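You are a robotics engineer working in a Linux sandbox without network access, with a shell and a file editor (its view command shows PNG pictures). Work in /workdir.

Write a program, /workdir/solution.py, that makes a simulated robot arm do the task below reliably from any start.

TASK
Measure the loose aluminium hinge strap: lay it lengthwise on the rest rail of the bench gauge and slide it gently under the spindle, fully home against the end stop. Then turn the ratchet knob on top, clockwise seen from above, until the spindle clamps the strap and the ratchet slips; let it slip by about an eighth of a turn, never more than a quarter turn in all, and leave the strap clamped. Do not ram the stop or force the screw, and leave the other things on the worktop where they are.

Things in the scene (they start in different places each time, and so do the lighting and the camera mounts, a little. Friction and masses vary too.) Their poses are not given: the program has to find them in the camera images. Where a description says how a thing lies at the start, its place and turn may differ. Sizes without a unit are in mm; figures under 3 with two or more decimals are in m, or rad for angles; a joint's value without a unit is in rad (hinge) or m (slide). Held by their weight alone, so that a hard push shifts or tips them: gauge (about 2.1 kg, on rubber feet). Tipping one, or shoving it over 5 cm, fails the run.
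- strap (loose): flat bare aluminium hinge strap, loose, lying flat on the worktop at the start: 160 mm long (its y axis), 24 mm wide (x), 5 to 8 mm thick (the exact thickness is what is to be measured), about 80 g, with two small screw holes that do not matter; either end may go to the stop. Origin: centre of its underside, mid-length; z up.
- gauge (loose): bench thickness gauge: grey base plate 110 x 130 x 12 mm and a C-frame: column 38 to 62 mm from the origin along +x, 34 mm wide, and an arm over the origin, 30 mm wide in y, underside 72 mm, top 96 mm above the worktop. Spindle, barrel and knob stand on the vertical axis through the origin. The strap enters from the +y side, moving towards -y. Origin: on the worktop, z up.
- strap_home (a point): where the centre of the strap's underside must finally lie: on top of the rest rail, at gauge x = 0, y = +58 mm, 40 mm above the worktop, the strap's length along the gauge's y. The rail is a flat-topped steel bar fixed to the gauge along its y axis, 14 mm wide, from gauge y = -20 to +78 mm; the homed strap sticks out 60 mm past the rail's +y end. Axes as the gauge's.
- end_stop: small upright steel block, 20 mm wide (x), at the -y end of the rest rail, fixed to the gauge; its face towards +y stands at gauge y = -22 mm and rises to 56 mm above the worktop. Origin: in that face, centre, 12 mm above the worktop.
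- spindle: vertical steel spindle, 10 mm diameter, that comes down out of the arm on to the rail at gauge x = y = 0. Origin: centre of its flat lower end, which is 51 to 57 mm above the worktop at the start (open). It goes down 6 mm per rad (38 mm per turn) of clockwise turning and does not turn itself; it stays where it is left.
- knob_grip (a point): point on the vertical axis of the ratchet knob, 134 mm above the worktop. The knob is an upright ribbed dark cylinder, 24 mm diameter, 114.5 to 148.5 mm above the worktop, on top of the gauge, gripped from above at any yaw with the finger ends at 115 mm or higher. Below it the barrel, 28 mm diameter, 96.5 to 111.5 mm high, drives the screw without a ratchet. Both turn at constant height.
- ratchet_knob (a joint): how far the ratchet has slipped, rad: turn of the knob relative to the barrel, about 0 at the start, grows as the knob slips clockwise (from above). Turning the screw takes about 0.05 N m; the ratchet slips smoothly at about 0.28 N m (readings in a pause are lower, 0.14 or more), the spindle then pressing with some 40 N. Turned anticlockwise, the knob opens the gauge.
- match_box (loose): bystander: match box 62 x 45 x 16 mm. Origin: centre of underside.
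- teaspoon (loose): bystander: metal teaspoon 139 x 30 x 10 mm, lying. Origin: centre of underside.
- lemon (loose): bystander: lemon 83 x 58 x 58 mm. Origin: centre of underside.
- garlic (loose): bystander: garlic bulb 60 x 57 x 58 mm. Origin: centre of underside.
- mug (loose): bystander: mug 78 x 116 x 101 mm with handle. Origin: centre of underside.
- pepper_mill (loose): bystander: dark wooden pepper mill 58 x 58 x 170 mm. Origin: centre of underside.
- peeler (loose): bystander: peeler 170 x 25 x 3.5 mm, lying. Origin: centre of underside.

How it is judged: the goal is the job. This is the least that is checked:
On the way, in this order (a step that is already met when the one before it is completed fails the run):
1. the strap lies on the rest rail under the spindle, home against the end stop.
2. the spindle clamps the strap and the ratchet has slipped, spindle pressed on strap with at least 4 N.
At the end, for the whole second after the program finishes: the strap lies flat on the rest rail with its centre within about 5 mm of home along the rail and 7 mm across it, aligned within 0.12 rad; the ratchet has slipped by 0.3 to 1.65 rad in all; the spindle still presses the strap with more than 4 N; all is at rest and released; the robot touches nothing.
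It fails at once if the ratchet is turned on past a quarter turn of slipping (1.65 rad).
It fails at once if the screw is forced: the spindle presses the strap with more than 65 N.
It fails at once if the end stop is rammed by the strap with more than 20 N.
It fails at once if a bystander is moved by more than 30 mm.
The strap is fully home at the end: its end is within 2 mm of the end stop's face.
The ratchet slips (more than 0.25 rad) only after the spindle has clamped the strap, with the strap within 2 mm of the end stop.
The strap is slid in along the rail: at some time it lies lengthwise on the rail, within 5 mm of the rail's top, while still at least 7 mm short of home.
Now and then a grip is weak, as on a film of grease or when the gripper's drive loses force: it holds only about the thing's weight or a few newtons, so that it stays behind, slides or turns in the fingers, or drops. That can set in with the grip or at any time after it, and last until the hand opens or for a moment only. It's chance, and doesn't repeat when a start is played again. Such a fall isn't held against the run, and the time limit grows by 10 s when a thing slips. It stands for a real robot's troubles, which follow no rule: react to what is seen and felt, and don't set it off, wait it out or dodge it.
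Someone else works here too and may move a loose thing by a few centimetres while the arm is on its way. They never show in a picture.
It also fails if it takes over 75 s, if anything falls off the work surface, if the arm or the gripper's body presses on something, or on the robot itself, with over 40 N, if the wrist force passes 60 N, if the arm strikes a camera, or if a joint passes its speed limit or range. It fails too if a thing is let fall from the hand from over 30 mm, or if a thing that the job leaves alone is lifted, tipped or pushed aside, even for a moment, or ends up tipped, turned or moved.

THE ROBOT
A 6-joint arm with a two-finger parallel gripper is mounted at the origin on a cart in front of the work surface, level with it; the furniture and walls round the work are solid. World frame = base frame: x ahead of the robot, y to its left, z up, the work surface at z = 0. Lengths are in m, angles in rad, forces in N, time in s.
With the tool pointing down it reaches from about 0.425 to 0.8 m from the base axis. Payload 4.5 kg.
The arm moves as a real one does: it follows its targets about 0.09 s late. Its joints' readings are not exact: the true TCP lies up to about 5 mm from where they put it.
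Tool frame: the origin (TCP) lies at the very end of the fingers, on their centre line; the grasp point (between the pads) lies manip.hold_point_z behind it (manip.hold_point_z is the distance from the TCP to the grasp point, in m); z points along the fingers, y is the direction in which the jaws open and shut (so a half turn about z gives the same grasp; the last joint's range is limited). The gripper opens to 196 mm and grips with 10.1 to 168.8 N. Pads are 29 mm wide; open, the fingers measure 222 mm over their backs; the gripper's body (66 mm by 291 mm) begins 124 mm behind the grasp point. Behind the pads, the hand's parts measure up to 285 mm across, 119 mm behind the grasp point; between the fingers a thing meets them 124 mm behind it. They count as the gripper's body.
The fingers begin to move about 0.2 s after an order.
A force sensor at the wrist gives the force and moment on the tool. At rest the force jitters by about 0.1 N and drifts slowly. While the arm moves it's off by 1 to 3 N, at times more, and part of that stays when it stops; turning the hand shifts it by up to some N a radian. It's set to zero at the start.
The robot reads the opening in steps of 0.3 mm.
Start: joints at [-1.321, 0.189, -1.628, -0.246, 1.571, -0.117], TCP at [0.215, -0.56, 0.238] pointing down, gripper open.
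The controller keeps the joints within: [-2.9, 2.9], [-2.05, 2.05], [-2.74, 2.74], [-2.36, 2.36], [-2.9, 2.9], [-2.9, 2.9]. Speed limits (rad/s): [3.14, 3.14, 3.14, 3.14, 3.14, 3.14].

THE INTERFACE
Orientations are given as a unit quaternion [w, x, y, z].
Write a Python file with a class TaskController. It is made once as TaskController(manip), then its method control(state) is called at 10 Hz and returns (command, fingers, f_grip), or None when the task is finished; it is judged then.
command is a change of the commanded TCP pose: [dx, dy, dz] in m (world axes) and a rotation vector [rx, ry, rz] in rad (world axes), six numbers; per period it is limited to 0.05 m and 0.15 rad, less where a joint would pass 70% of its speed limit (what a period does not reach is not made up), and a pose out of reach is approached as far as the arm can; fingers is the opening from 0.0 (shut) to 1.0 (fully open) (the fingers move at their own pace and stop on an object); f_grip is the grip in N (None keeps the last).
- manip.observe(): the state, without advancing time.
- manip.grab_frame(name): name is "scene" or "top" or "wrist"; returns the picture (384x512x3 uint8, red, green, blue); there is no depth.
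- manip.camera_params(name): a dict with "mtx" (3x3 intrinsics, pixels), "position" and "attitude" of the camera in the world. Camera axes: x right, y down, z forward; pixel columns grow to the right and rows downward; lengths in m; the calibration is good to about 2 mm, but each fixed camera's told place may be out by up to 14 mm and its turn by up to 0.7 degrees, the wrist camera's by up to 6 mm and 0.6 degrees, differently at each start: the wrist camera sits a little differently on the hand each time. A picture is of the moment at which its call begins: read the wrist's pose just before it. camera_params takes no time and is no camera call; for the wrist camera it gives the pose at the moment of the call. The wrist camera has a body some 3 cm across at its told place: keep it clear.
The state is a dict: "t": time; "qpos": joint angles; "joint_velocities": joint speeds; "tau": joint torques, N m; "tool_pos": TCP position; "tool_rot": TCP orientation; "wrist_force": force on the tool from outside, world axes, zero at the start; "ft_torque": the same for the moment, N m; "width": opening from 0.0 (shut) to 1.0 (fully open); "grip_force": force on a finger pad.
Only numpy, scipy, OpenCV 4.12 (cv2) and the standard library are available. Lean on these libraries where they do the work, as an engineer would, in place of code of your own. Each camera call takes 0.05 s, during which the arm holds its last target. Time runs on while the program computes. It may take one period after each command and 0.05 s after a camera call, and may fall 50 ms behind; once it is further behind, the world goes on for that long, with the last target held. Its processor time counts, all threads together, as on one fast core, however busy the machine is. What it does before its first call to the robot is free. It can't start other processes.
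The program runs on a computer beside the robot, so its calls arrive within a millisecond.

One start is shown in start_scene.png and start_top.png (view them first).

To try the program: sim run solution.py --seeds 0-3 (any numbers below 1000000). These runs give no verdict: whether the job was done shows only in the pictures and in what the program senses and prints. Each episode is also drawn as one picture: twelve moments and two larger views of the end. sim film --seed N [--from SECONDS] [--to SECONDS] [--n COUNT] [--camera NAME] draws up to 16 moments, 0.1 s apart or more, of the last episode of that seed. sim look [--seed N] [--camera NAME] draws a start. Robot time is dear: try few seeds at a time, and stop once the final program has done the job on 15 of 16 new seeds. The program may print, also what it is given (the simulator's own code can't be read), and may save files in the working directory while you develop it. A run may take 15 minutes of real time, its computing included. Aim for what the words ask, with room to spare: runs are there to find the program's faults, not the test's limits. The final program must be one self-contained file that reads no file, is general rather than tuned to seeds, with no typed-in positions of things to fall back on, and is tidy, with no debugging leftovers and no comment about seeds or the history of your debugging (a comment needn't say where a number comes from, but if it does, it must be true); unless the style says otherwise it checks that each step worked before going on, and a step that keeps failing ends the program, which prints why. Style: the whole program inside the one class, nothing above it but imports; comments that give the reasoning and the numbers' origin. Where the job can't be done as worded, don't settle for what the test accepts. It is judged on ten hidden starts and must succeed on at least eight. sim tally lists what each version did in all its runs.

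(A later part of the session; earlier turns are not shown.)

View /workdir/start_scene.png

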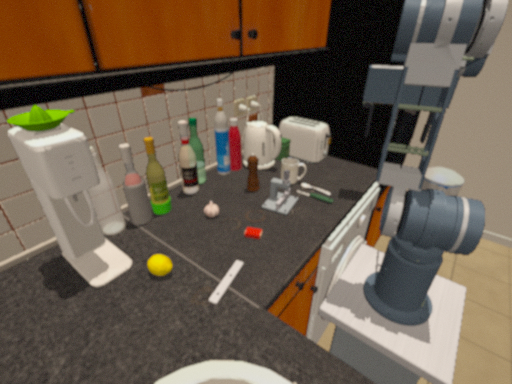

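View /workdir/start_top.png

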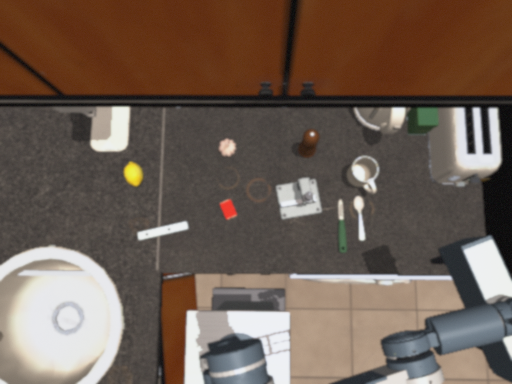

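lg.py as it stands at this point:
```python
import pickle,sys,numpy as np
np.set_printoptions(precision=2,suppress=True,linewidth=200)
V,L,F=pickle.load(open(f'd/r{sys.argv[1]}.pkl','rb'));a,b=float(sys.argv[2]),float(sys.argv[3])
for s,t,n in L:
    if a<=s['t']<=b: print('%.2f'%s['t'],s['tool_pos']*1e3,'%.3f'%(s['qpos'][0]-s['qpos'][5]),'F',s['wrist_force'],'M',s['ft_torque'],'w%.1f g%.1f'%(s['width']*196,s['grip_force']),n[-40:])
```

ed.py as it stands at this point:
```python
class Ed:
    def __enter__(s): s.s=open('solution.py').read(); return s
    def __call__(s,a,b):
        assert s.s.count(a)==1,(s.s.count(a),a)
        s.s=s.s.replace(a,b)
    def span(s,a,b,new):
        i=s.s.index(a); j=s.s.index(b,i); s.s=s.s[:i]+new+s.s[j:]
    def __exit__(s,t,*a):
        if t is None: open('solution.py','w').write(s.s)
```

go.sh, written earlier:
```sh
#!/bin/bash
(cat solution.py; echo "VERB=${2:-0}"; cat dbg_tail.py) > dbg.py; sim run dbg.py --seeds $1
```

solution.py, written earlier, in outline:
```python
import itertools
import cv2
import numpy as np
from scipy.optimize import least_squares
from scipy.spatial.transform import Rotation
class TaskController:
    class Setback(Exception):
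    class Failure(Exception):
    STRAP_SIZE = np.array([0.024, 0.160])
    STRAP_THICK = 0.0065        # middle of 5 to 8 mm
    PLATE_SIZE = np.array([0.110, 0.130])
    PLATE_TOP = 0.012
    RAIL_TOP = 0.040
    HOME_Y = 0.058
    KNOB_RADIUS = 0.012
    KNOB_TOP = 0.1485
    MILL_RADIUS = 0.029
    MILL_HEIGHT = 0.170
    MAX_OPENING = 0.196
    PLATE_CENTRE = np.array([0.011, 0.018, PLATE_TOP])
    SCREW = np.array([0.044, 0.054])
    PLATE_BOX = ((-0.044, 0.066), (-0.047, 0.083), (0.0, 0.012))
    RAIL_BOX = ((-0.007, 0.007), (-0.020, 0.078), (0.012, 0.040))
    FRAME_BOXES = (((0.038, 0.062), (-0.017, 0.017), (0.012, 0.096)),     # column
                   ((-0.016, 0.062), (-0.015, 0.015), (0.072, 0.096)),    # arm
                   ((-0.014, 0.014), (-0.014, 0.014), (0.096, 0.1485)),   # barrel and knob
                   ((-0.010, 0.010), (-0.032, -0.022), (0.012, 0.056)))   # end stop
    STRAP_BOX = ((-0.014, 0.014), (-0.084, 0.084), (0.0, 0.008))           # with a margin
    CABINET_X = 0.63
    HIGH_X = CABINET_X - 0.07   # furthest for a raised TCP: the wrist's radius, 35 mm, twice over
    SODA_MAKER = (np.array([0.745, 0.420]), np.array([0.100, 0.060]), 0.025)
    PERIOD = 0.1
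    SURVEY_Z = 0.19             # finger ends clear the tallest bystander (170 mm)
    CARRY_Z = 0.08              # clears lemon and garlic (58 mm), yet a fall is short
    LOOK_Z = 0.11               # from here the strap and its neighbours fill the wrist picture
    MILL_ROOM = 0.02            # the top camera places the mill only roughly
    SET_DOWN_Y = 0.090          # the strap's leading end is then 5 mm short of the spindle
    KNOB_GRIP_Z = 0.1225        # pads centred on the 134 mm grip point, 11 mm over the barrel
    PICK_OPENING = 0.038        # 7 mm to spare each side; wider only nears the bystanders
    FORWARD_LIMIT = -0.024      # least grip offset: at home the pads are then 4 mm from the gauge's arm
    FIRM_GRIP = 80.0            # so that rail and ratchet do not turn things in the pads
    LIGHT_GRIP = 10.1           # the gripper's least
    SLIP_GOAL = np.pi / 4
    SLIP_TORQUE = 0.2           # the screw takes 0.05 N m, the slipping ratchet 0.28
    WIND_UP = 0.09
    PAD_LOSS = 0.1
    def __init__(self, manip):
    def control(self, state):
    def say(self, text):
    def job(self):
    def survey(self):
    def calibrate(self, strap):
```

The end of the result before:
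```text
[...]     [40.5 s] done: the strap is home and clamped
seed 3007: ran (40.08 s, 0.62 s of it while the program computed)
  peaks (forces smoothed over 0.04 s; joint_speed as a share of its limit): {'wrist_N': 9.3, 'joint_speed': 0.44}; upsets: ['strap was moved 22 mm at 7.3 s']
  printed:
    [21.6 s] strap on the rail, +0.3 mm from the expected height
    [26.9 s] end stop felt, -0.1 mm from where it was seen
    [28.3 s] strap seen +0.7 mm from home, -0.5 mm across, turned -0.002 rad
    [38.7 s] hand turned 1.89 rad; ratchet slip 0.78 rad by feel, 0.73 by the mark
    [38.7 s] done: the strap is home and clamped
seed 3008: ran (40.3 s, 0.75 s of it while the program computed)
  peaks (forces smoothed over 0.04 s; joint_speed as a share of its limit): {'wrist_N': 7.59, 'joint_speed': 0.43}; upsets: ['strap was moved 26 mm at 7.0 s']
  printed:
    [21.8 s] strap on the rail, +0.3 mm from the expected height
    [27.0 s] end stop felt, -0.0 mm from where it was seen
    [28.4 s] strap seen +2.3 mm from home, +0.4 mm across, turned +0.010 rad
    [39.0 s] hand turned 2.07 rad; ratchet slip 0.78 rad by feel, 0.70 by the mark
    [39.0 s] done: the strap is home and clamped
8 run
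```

```bash
cd /workdir; ./go.sh 3008 0 "" 33 | tee o.txt | grep -v drawn; tag=$(awk '/tag/{print $2}' o.txt); python3 lg.py $tag 26 27.7; cat > t9.py <<'E'
import pickle,sys,numpy as np,cv2
from solution import *
np.set_printoptions(precision=2,suppress=True,linewidth=200)
out=[]
for tag in sys.argv[1:]:
  V,L,F=pickle.load(open(f'd/r{tag}.pkl','rb'));T=TaskController.__new__(TaskController);T.strap_edges=T.model_strap();T.gauge_edges=T.model_gauge();T.holding=False;T.mount=F[2][3];T.gauge=F[2][2]
  t0=max(s['t'] for s,_,n in L if 'slide_home' in n);o=[]
  for v in V:
    if v['t']>t0:
        T.find_gauge(v,True);s=T.find_on_rail(v);o.append(np.nan if s is None else 1e3*T.short_of_home(s))
        g=np.mgrid[0:440,0:280].reshape(2,-1).T*.0005
        px=T.project(v,T.place(T.gauge,np.c_[g[:,1]-.06,.16-g[:,0],np.full(len(g),.0465)])).reshape(440,280,2).astype(np.float32)
        im=cv2.remap(v['grey'],px[...,0],px[...,1],cv2.INTER_CUBIC).clip(0,255);im[44,::3]=128;out.append(im)
  print(tag,np.array(o))
cv2.imwrite('m.png',cv2.resize(np.hstack(out[:3]).astype(np.uint8),None,fx=2,fy=2))
E
python3 t9.py $tag 72160 83971 85323 3494 87614 97470 8590 90681
```

View /workdir/m.png

```text
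seed 3008: ran (34.37 s, 0.57 s of it while the program computed)
  peaks (forces smoothed over 0.04 s; joint_speed as a share of its limit): {'wrist_N': 7.58, 'joint_speed': 0.43}; upsets: ['strap was moved 26 mm at 6.8 s']
  printed:
       grip 14.9 80.0 w22.6 ['load', 'pick_up']
    [21.7 s] strap on the rail, +0.2 mm from the expected height
    [26.9 s] end stop felt, +0.0 mm from where it was seen
    [28.3 s] strap seen +2.2 mm from home, +0.5 mm across, turned +0.008 rad
    tag 84763
1 run
26.02 [ 478.82 -152.35   40.23] -1.413 F [ 0.27  0.53 -0.28] M [-0.03  0.01 -0.  ] w22.6 g80.0 load/slide_home/feel
26.12 [ 478.87 -152.66   40.22] -1.413 F [ 0.38  0.48 -0.24] M [-0.03  0.01 -0.01] w22.6 g80.0 load/slide_home/feel
26.22 [ 478.91 -152.94   40.22] -1.413 F [ 0.29  0.78 -0.16] M [-0.02  0.01 -0.01] w22.6 g80.0 load/slide_home/feel
26.32 [ 478.93 -153.07   40.15] -1.413 F [0.01 2.27 0.16] M [ 0.46  0.08 -0.  ] w22.6 g80.0 load/slide_home/feel
26.42 [ 478.96 -153.09   40.09] -1.413 F [-0.73  3.64  0.77] M [ 0.86  0.26 -0.04] w22.6 g80.0 load/slide_home/feel
26.52 [ 478.97 -153.11   40.06] -1.413 F [-0.83  4.12  0.99] M [ 0.93  0.33 -0.05] w22.6 g80.0 ad/slide_home/release/await_fingers/wait
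26.62 [ 478.98 -153.08   40.05] -1.413 F [-0.82  4.13  0.96] M [ 0.94  0.33 -0.05] w22.6 g80.0 ad/slide_home/release/await_fingers/wait
26.72 [ 478.98 -153.08   40.06] -1.413 F [-1.03  4.06  0.96] M [ 0.93  0.33 -0.04] w22.6 g80.0 ad/slide_home/release/await_fingers/wait
26.82 [ 478.76 -153.59   40.06] -1.413 F [ 0.41 -0.05  0.1 ] M [-0.03  0.   -0.01] w36.4 g0.0 ad/slide_home/release/await_fingers/wait
26.92 [ 478.78 -153.59   40.07] -1.413 F [0.41 0.06 0.07] M [-0.01 -0.   -0.01] w44.0 g0.0 load/check_home/move_to_height/move
27.02 [ 478.37 -153.38   41.54] -1.413 F [ 0.36 -0.42 -2.02] M [-0.02  0.04  0.  ] w45.0 g0.0 load/check_home/move_to_height/move
27.12 [ 478.11 -153.18   49.26] -1.413 F [-0.21  0.09 -1.57] M [-0.01  0.01 -0.01] w45.0 g0.0 load/check_home/move_to_height/move
27.22 [ 478.59 -153.36   62.2 ] -1.413 F [-1.   -0.15 -0.32] M [-0.01 -0.02 -0.  ] w45.0 g0.0 load/check_home/move_to_height/move
27.32 [ 479.11 -153.55   74.  ] -1.413 F [ 1.23 -0.27  0.73] M [-0.02 -0.02 -0.01] w45.0 g0.0 load/check_home/view_from/travel/move
27.42 [ 478.61 -151.7    81.43] -1.413 F [ 0.63 -0.73 -0.21] M [-0.11 -0.02 -0.  ] w45.0 g0.0 load/check_home/view_from/travel/move
27.52 [ 477.02 -144.39   90.45] -1.414 F [ 0.4  -0.64 -1.7 ] M [-0.11 -0.   -0.  ] w45.0 g0.0 load/check_home/view_from/travel/move
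27.62 [ 474.99 -131.53  106.35] -1.414 F [ 0.86 -1.03 -2.45] M [-0.12 -0.03 -0.  ] w45.0 g0.0 load/check_home/view_from/travel/move
84763 [1.78 0.59 0.09]
72160 [1.5  0.85 0.64  nan]
83971 [0.45 0.57 0.36  nan]
85323 [1.04 0.86 0.73 0.83]
3494 [-1.04  0.8   0.42  1.42]
87614 [1.3  0.67 0.45  nan]
97470 [0.72 0.73 0.47  nan]
8590 [1.46 0.66 0.52  nan 0.69 0.37 0.94]
90681 [0.41 0.66 0.14 1.56]
```

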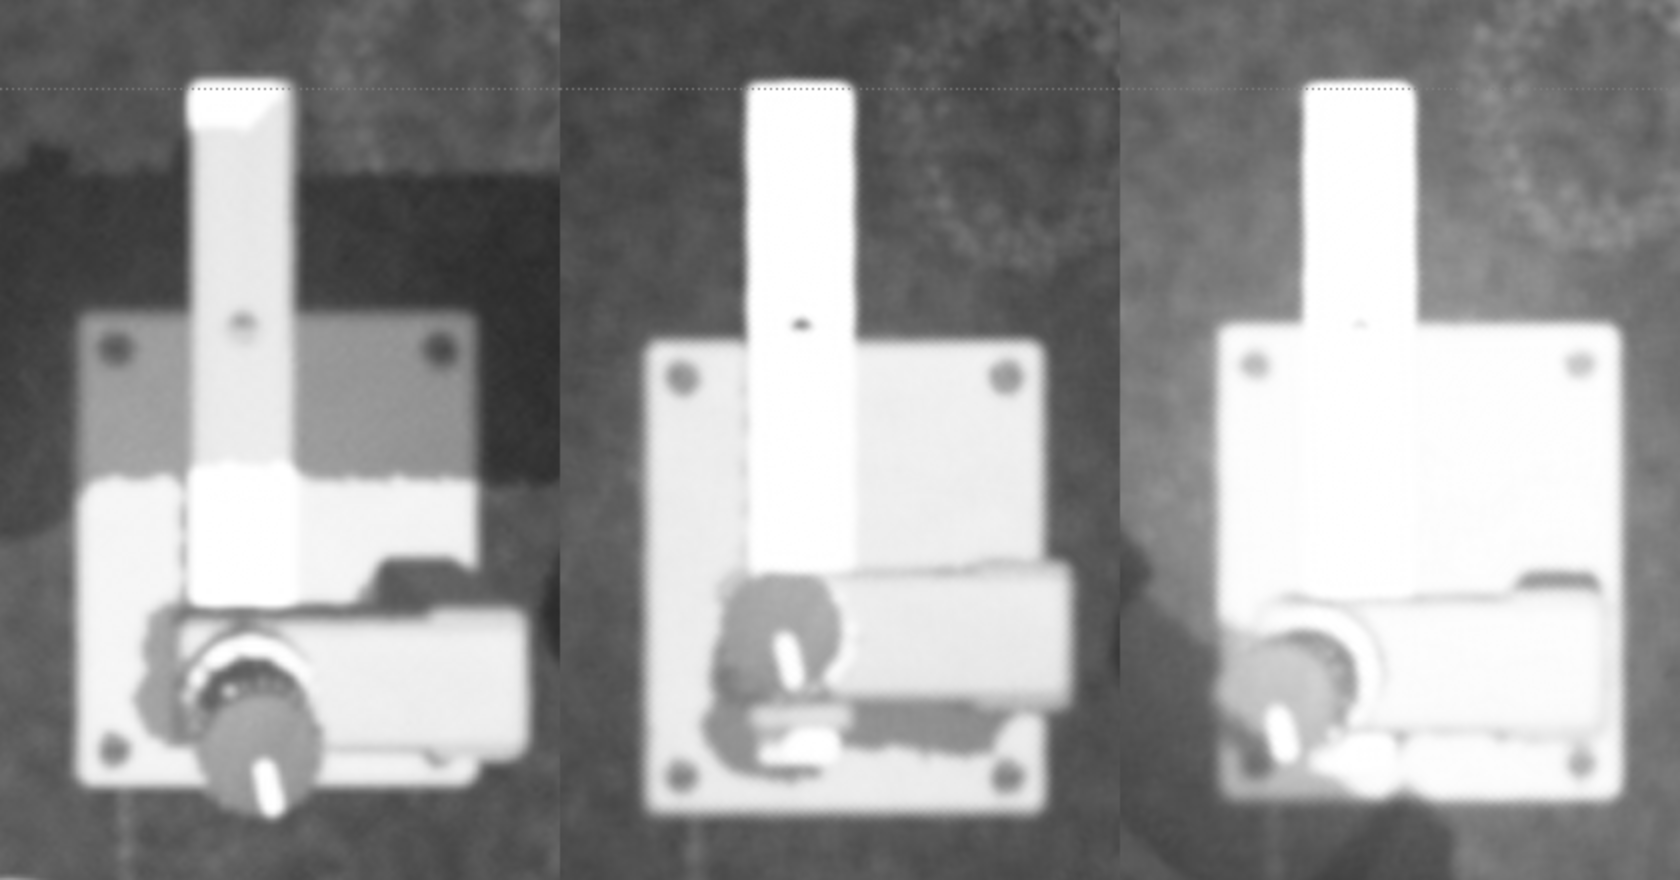

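```bash
cd /workdir; python3 - <<'E'
from ed import Ed
with Ed() as r:
    r('''        if contact is None:
            raise self.Setback("no end stop felt, so the strap may have slid in the fingers")''','''        if contact is None or short > creep:
            raise self.Setback("no end stop felt where it should be; the strap may have slid in the fingers")''')
    r('''        # The stop has been felt, which is surer than the camera's 1 mm or so; this
        # guards against a false contact or a strap dragged by the opening fingers.
        if short > 0.0025 or''','''        # The stop has been felt, which is surer than sight: glare can add 2 mm to the
        # strap's end. This guards against a strap dragged by the opening fingers.
        if short > 0.0035 or''')
    r('''    # The built-in soda maker is as tall as the gripper's body. Its outline, measured
    # in a wrist picture: centre, half sizes, and the radius of its corners.''','''    # The soda maker is fixed furniture too, and tall enough to meet the gripper's body.
    # Its outline, front and sides from a wrist picture: centre, half sizes, corner radius.''')
E
sim run solution.py --seeds 4001-4008 | grep -v drawn | grep -v "printed\|on the rail,"
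```

```text
seed 4001: ran (40.03 s, 0.83 s of it while the program computed)
  peaks (forces smoothed over 0.04 s; joint_speed as a share of its limit): {'wrist_N': 12.71, 'joint_speed': 0.45}
    [26.4 s] end stop felt, +0.5 mm from where it was seen
    [27.8 s] strap seen +1.1 mm from home, -1.1 mm across, turned +0.002 rad
    [38.7 s] hand turned 2.13 rad; ratchet slip 0.78 rad by feel, 0.75 by the mark
    [38.7 s] done: the strap is home and clamped
seed 4002: ran (37.18 s, 0.47 s of it while the program computed)
  peaks (forces smoothed over 0.04 s; joint_speed as a share of its limit): {'wrist_N': 8.89, 'joint_speed': 0.46}; upsets: ['strap was moved 17 mm at 3.3 s']
    [23.2 s] end stop felt, +0.4 mm from where it was seen
    [24.6 s] strap seen +1.0 mm from home, -0.3 mm across, turned -0.000 rad
    [35.8 s] hand turned 2.25 rad; ratchet slip 0.78 rad by feel, 0.84 by the mark
    [35.8 s] done: the strap is home and clamped
seed 4003: ran (37.68 s, 1.07 s of it while the program computed)
  peaks (forces smoothed over 0.04 s; joint_speed as a share of its limit): {'wrist_N': 13.88, 'joint_speed': 0.46}
    [24.6 s] end stop felt, -0.2 mm from where it was seen
    [26.0 s] strap seen +0.3 mm from home, -0.3 mm across, turned -0.004 rad
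    [36.3 s] hand turned 2.01 rad; ratchet slip 0.78 rad by feel, 0.71 by the mark
    [36.3 s] done: the strap is home and clamped
seed 4004: ran (38.69 s, 0.74 s of it while the program computed)
  peaks (forces smoothed over 0.04 s; joint_speed as a share of its limit): {'wrist_N': 13.08, 'joint_speed': 0.42}; upsets: ['strap was moved 32 mm at 6.5 s']
    [24.8 s] end stop felt, +0.5 mm from where it was seen
    [26.2 s] strap seen +0.7 mm from home, +0.3 mm across, turned +0.006 rad
    [37.3 s] hand turned 2.19 rad; ratchet slip 0.78 rad by feel, 0.85 by the mark
    [37.3 s] done: the strap is home and clamped
seed 4005: ran (37.44 s, 0.54 s of it while the program computed)
  peaks (forces smoothed over 0.04 s; joint_speed as a share of its limit): {'wrist_N': 7.11, 'joint_speed': 0.43}
    [24.4 s] end stop felt, -0.2 mm from where it was seen
    [25.8 s] strap seen +0.6 mm from home, +0.6 mm across, turned -0.004 rad
    [36.1 s] hand turned 1.95 rad; ratchet slip 0.78 rad by feel, 0.67 by the mark
    [36.1 s] done: the strap is home and clamped
seed 4006: ran (38.17 s, 0.67 s of it while the program computed)
  peaks (forces smoothed over 0.04 s; joint_speed as a share of its limit): {'wrist_N': 17.58, 'joint_speed': 0.45}
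    [24.7 s] end stop felt, -0.4 mm from where it was seen
    [26.1 s] strap seen +0.9 mm from home, +0.4 mm across, turned +0.008 rad
    [36.8 s] hand turned 2.13 rad; ratchet slip 0.78 rad by feel, 0.75 by the mark
    [36.8 s] done: the strap is home and clamped
seed 4007: ran (39.21 s, 0.56 s of it while the program computed)
  peaks (forces smoothed over 0.04 s; joint_speed as a share of its limit): {'wrist_N': 16.04, 'joint_speed': 0.44}; upsets: ['strap was moved 26 mm at 6.7 s']
    [25.7 s] end stop felt, +0.3 mm from where it was seen
    [27.1 s] strap seen +0.2 mm from home, +0.5 mm across, turned +0.004 rad
    [37.9 s] hand turned 2.07 rad; ratchet slip 0.78 rad by feel, 0.76 by the mark
    [37.9 s] done: the strap is home and clamped
seed 4008: ran (39.87 s, 0.62 s of it while the program computed)
  peaks (forces smoothed over 0.04 s; joint_speed as a share of its limit): {'wrist_N': 15.76, 'joint_speed': 0.44}; upsets: ['strap was moved 23 mm at 6.7 s']
    [26.1 s] end stop felt, -0.4 mm from where it was seen
    [27.5 s] strap seen +1.6 mm from home, +0.4 mm across, turned -0.002 rad
    [38.5 s] hand turned 2.19 rad; ratchet slip 0.78 rad by feel, 0.79 by the mark
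    [38.5 s] done: the strap is home and clamped
8 run
```

```bash
cd /workdir; sim run solution.py --seeds 4009-4016 | grep -v drawn | grep -v "printed\|on the rail,"; python3 -c "
import cv2,glob,numpy as np
ims=[]
for s in range(4001,4017):
    im=cv2.imread(glob.glob(f'pics/film_*_{s}.png')[0]); ims.append(np.hstack([im[675:960,150:450],cv2.resize(im[790:1030,700:1100],(475,285))]))
ims=[cv2.resize(i,None,fx=.64,fy=.64) for i in ims]
cv2.imwrite('m.png',np.vstack([np.hstack(ims[i:i+4]) for i in range(0,16,4)]))"; sim tally | tail -8
```

View /workdir/m.png

```text
seed 4009: ran (39.93 s, 0.72 s of it while the program computed)
  peaks (forces smoothed over 0.04 s; joint_speed as a share of its limit): {'wrist_N': 16.41, 'joint_speed': 0.45}
    [25.0 s] end stop felt, +0.2 mm from where it was seen
    [26.4 s] strap seen +1.3 mm from home, -0.1 mm across, turned -0.001 rad
    [38.6 s] hand turned 2.85 rad; ratchet slip 0.78 rad by feel, 0.81 by the mark
    [38.6 s] done: the strap is home and clamped
seed 4010: ran (38.23 s, 0.48 s of it while the program computed)
  peaks (forces smoothed over 0.04 s; joint_speed as a share of its limit): {'wrist_N': 8.93, 'joint_speed': 0.44}; upsets: ['strap was moved 19 mm at 5.8 s']
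    [24.4 s] end stop felt, +0.2 mm from where it was seen
    [25.8 s] strap seen +0.5 mm from home, +0.6 mm across, turned +0.000 rad
    [36.9 s] hand turned 2.31 rad; ratchet slip 0.78 rad by feel, 0.73 by the mark
    [36.9 s] done: the strap is home and clamped
seed 4011: ran (40.38 s, 0.73 s of it while the program computed)
  peaks (forces smoothed over 0.04 s; joint_speed as a share of its limit): {'wrist_N': 8.23, 'joint_speed': 0.45}; upsets: ['strap was moved 21 mm at 7.2 s']
    [26.7 s] end stop felt, +0.2 mm from where it was seen
    [28.1 s] strap seen +0.8 mm from home, +0.1 mm across, turned +0.004 rad
    [39.0 s] hand turned 2.31 rad; ratchet slip 0.78 rad by feel, 0.78 by the mark
    [39.0 s] done: the strap is home and clamped
seed 4012: ran (41.88 s, 0.88 s of it while the program computed)
  peaks (forces smoothed over 0.04 s; joint_speed as a share of its limit): {'wrist_N': 8.02, 'joint_speed': 0.43}
    [26.8 s] end stop felt, +0.5 mm from where it was seen
    [28.2 s] strap seen +1.1 mm from home, -0.1 mm across, turned +0.002 rad
    [40.5 s] hand turned 2.79 rad; ratchet slip 0.78 rad by feel, 0.87 by the mark
    [40.5 s] done: the strap is home and clamped
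seed 4013: ran (38.27 s, 0.77 s of it while the program computed)
  peaks (forces smoothed over 0.04 s; joint_speed as a share of its limit): {'wrist_N': 8.41, 'joint_speed': 0.44}
    [24.6 s] end stop felt, -0.1 mm from where it was seen
    [26.0 s] strap seen +0.7 mm from home, -0.3 mm across, turned -0.007 rad
    [36.9 s] hand turned 2.13 rad; ratchet slip 0.78 rad by feel, 0.70 by the mark
    [36.9 s] done: the strap is home and clamped
seed 4014: ran (37.95 s, 0.95 s of it while the program computed)
  peaks (forces smoothed over 0.04 s; joint_speed as a share of its limit): {'wrist_N': 14.73, 'joint_speed': 0.44}; upsets: ['strap was moved 34 mm at 6.9 s']
    [24.8 s] end stop felt, -0.4 mm from where it was seen
    [26.1 s] strap seen +1.8 mm from home, +0.1 mm across, turned +0.001 rad
    [36.6 s] hand turned 1.89 rad; ratchet slip 0.78 rad by feel, 0.78 by the mark
    [36.6 s] done: the strap is home and clamped
seed 4015: ran (38.21 s, 0.71 s of it while the program computed)
  peaks (forces smoothed over 0.04 s; joint_speed as a share of its limit): {'wrist_N': 12.87, 'joint_speed': 0.44}
    [24.3 s] end stop felt, -0.5 mm from where it was seen
    [25.7 s] strap seen +0.3 mm from home, -0.0 mm across, turned -0.003 rad
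    [36.9 s] hand turned 2.43 rad; ratchet slip 0.78 rad by feel, 0.81 by the mark
    [36.9 s] done: the strap is home and clamped
seed 4016: ran (61.67 s, 1.92 s of it while the program computed)
  peaks (forces smoothed over 0.04 s; joint_speed as a share of its limit): {'wrist_N': 10.9, 'joint_speed': 0.44}
    [27.1 s] setback: no end stop felt where it should be; the strap may have slid in the fingers
    [31.2 s] strap found 42 mm above the worktop, sloping +0.00 rad
    [37.8 s] setback: no end stop felt where it should be; the strap may have slid in the fingers
    [42.1 s] strap found 43 mm above the worktop, sloping +0.02 rad
    [47.0 s] end stop felt, -0.0 mm from where it was seen
    [48.4 s] strap seen +0.4 mm from home, +1.1 mm across, turned -0.004 rad
    [60.3 s] hand turned 2.91 rad; ratchet slip 0.78 rad by feel, 0.70 by the mark
    [60.3 s] done: the strap is home and clamped
8 run
version 19, dbg.py: 3 runs, on seeds 41,81,2006; peak wrist force 60 N, highest fall 0 mm, largest shift of a thing to be left alone 4 mm
version 20, dbg.py: 1 runs, on seeds 2006; peak wrist force 4 N, highest fall 0 mm, largest shift of a thing to be left alone 1 mm
version 21, dbg.py: 1 runs, on seeds 2006; peak wrist force 3 N, highest fall 0 mm, largest shift of a thing to be left alone 1 mm
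version 22, dbg.py: 1 runs, on seeds 2006; peak wrist force 11 N, highest fall 0 mm, largest shift of a thing to be left alone 1 mm
version 23, dbg.py: 1 runs, on seeds 12; peak wrist force 10 N, highest fall 22 mm, largest shift of a thing to be left alone 1 mm
version 24, solution.py: 8 runs, on seeds 3001-3008; peak wrist force 14 N, highest fall 0 mm, largest shift of a thing to be left alone 1 mm
version 25, dbg.py: 1 runs, on seeds 3008; peak wrist force 8 N, highest fall 0 mm, largest shift of a thing to be left alone 1 mm
version 26, solution.py as it stands: 16 runs, on seeds 4001-4016; peak wrist force 18 N, highest fall 0 mm, largest shift of a thing to be left alone 1 mm
```

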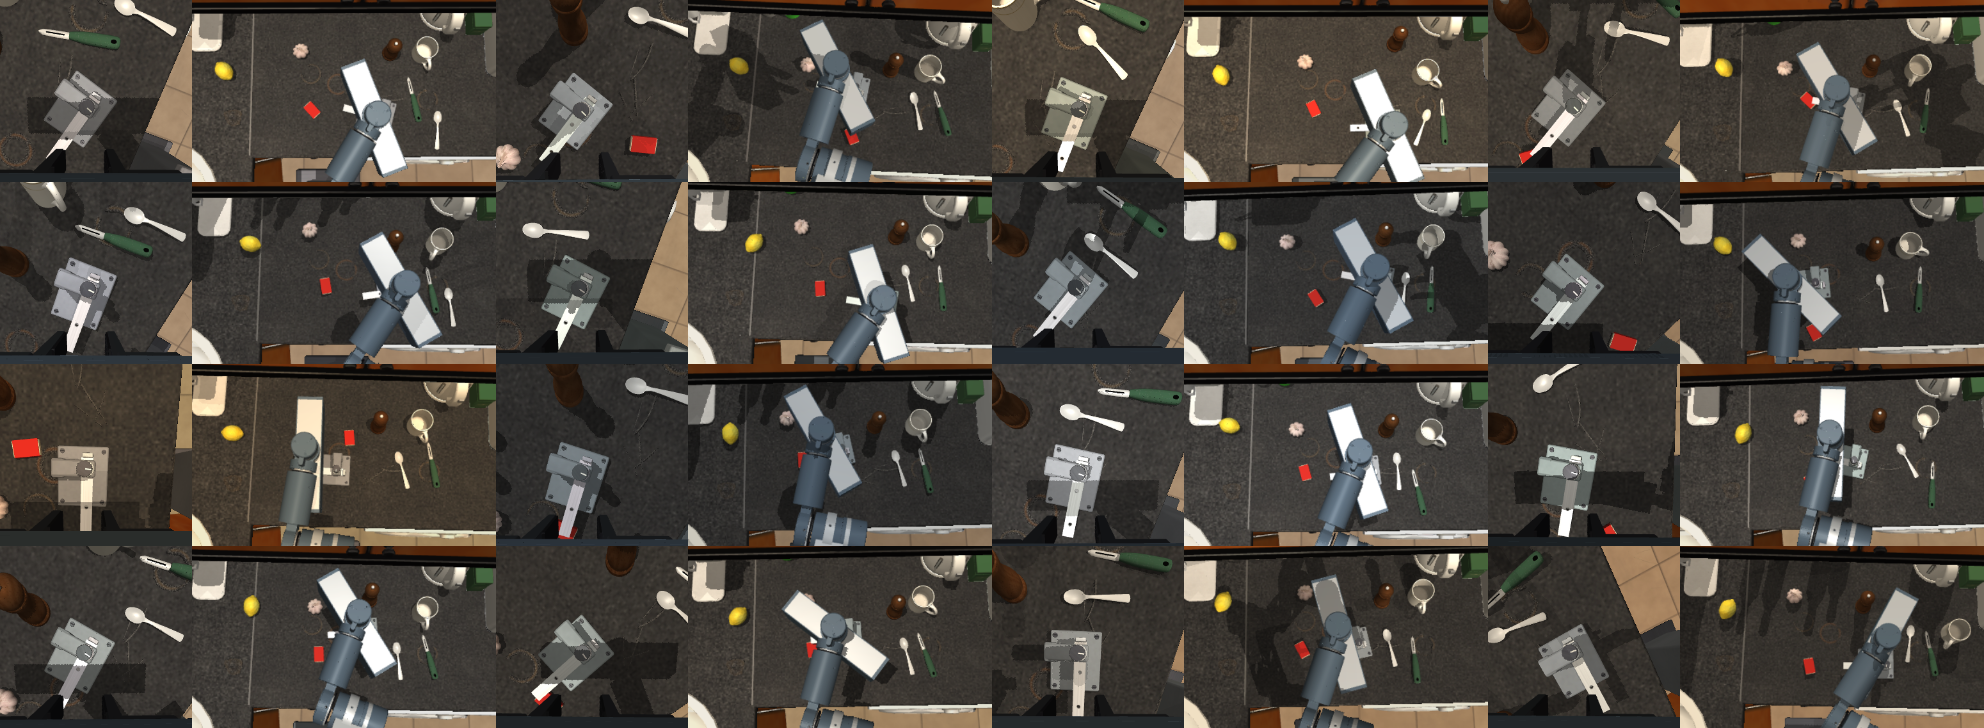

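```bash
cd /workdir; sim tally; head -8 solution.py; grep -n -i "seed\|open(\|pickle" solution.py; wc -l solution.py
```

```text
versions 1-14: 23 runs
version 15, solution.py: 10 runs, on seeds 24,81,1001-1008; peak wrist force 18 N, highest fall 29 mm, largest shift of a thing to be left alone 1 mm
version 16, dbg.py: 1 runs, on seeds 1003; peak wrist force 14 N, highest fall 0 mm, largest shift of a thing to be left alone 1 mm
version 17, solution.py: 9 runs, on seeds 1003,2001-2008; peak wrist force 70 N, highest fall 0 mm, largest shift of a thing to be left alone 5 mm
version 18, dbg.py: 3 runs, on seeds 81,88,2006; peak wrist force 43 N, highest fall 0 mm, largest shift of a thing to be left alone 1 mm
version 19, dbg.py: 3 runs, on seeds 41,81,2006; peak wrist force 60 N, highest fall 0 mm, largest shift of a thing to be left alone 4 mm
version 20, dbg.py: 1 runs, on seeds 2006; peak wrist force 4 N, highest fall 0 mm, largest shift of a thing to be left alone 1 mm
version 21, dbg.py: 1 runs, on seeds 2006; peak wrist force 3 N, highest fall 0 mm, largest shift of a thing to be left alone 1 mm
version 22, dbg.py: 1 runs, on seeds 2006; peak wrist force 11 N, highest fall 0 mm, largest shift of a thing to be left alone 1 mm
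version 23, dbg.py: 1 runs, on seeds 12; peak wrist force 10 N, highest fall 22 mm, largest shift of a thing to be left alone 1 mm
version 24, solution.py: 8 runs, on seeds 3001-3008; peak wrist force 14 N, highest fall 0 mm, largest shift of a thing to be left alone 1 mm
version 25, dbg.py: 1 runs, on seeds 3008; peak wrist force 8 N, highest fall 0 mm, largest shift of a thing to be left alone 1 mm
version 26, solution.py as it stands: 16 runs, on seeds 4001-4016; peak wrist force 18 N, highest fall 0 mm, largest shift of a thing to be left alone 1 mm
import itertools

import cv2
import numpy as np
from scipy.optimize import least_squares
from scipy.spatial.transform import Rotation


1047 solution.py
```

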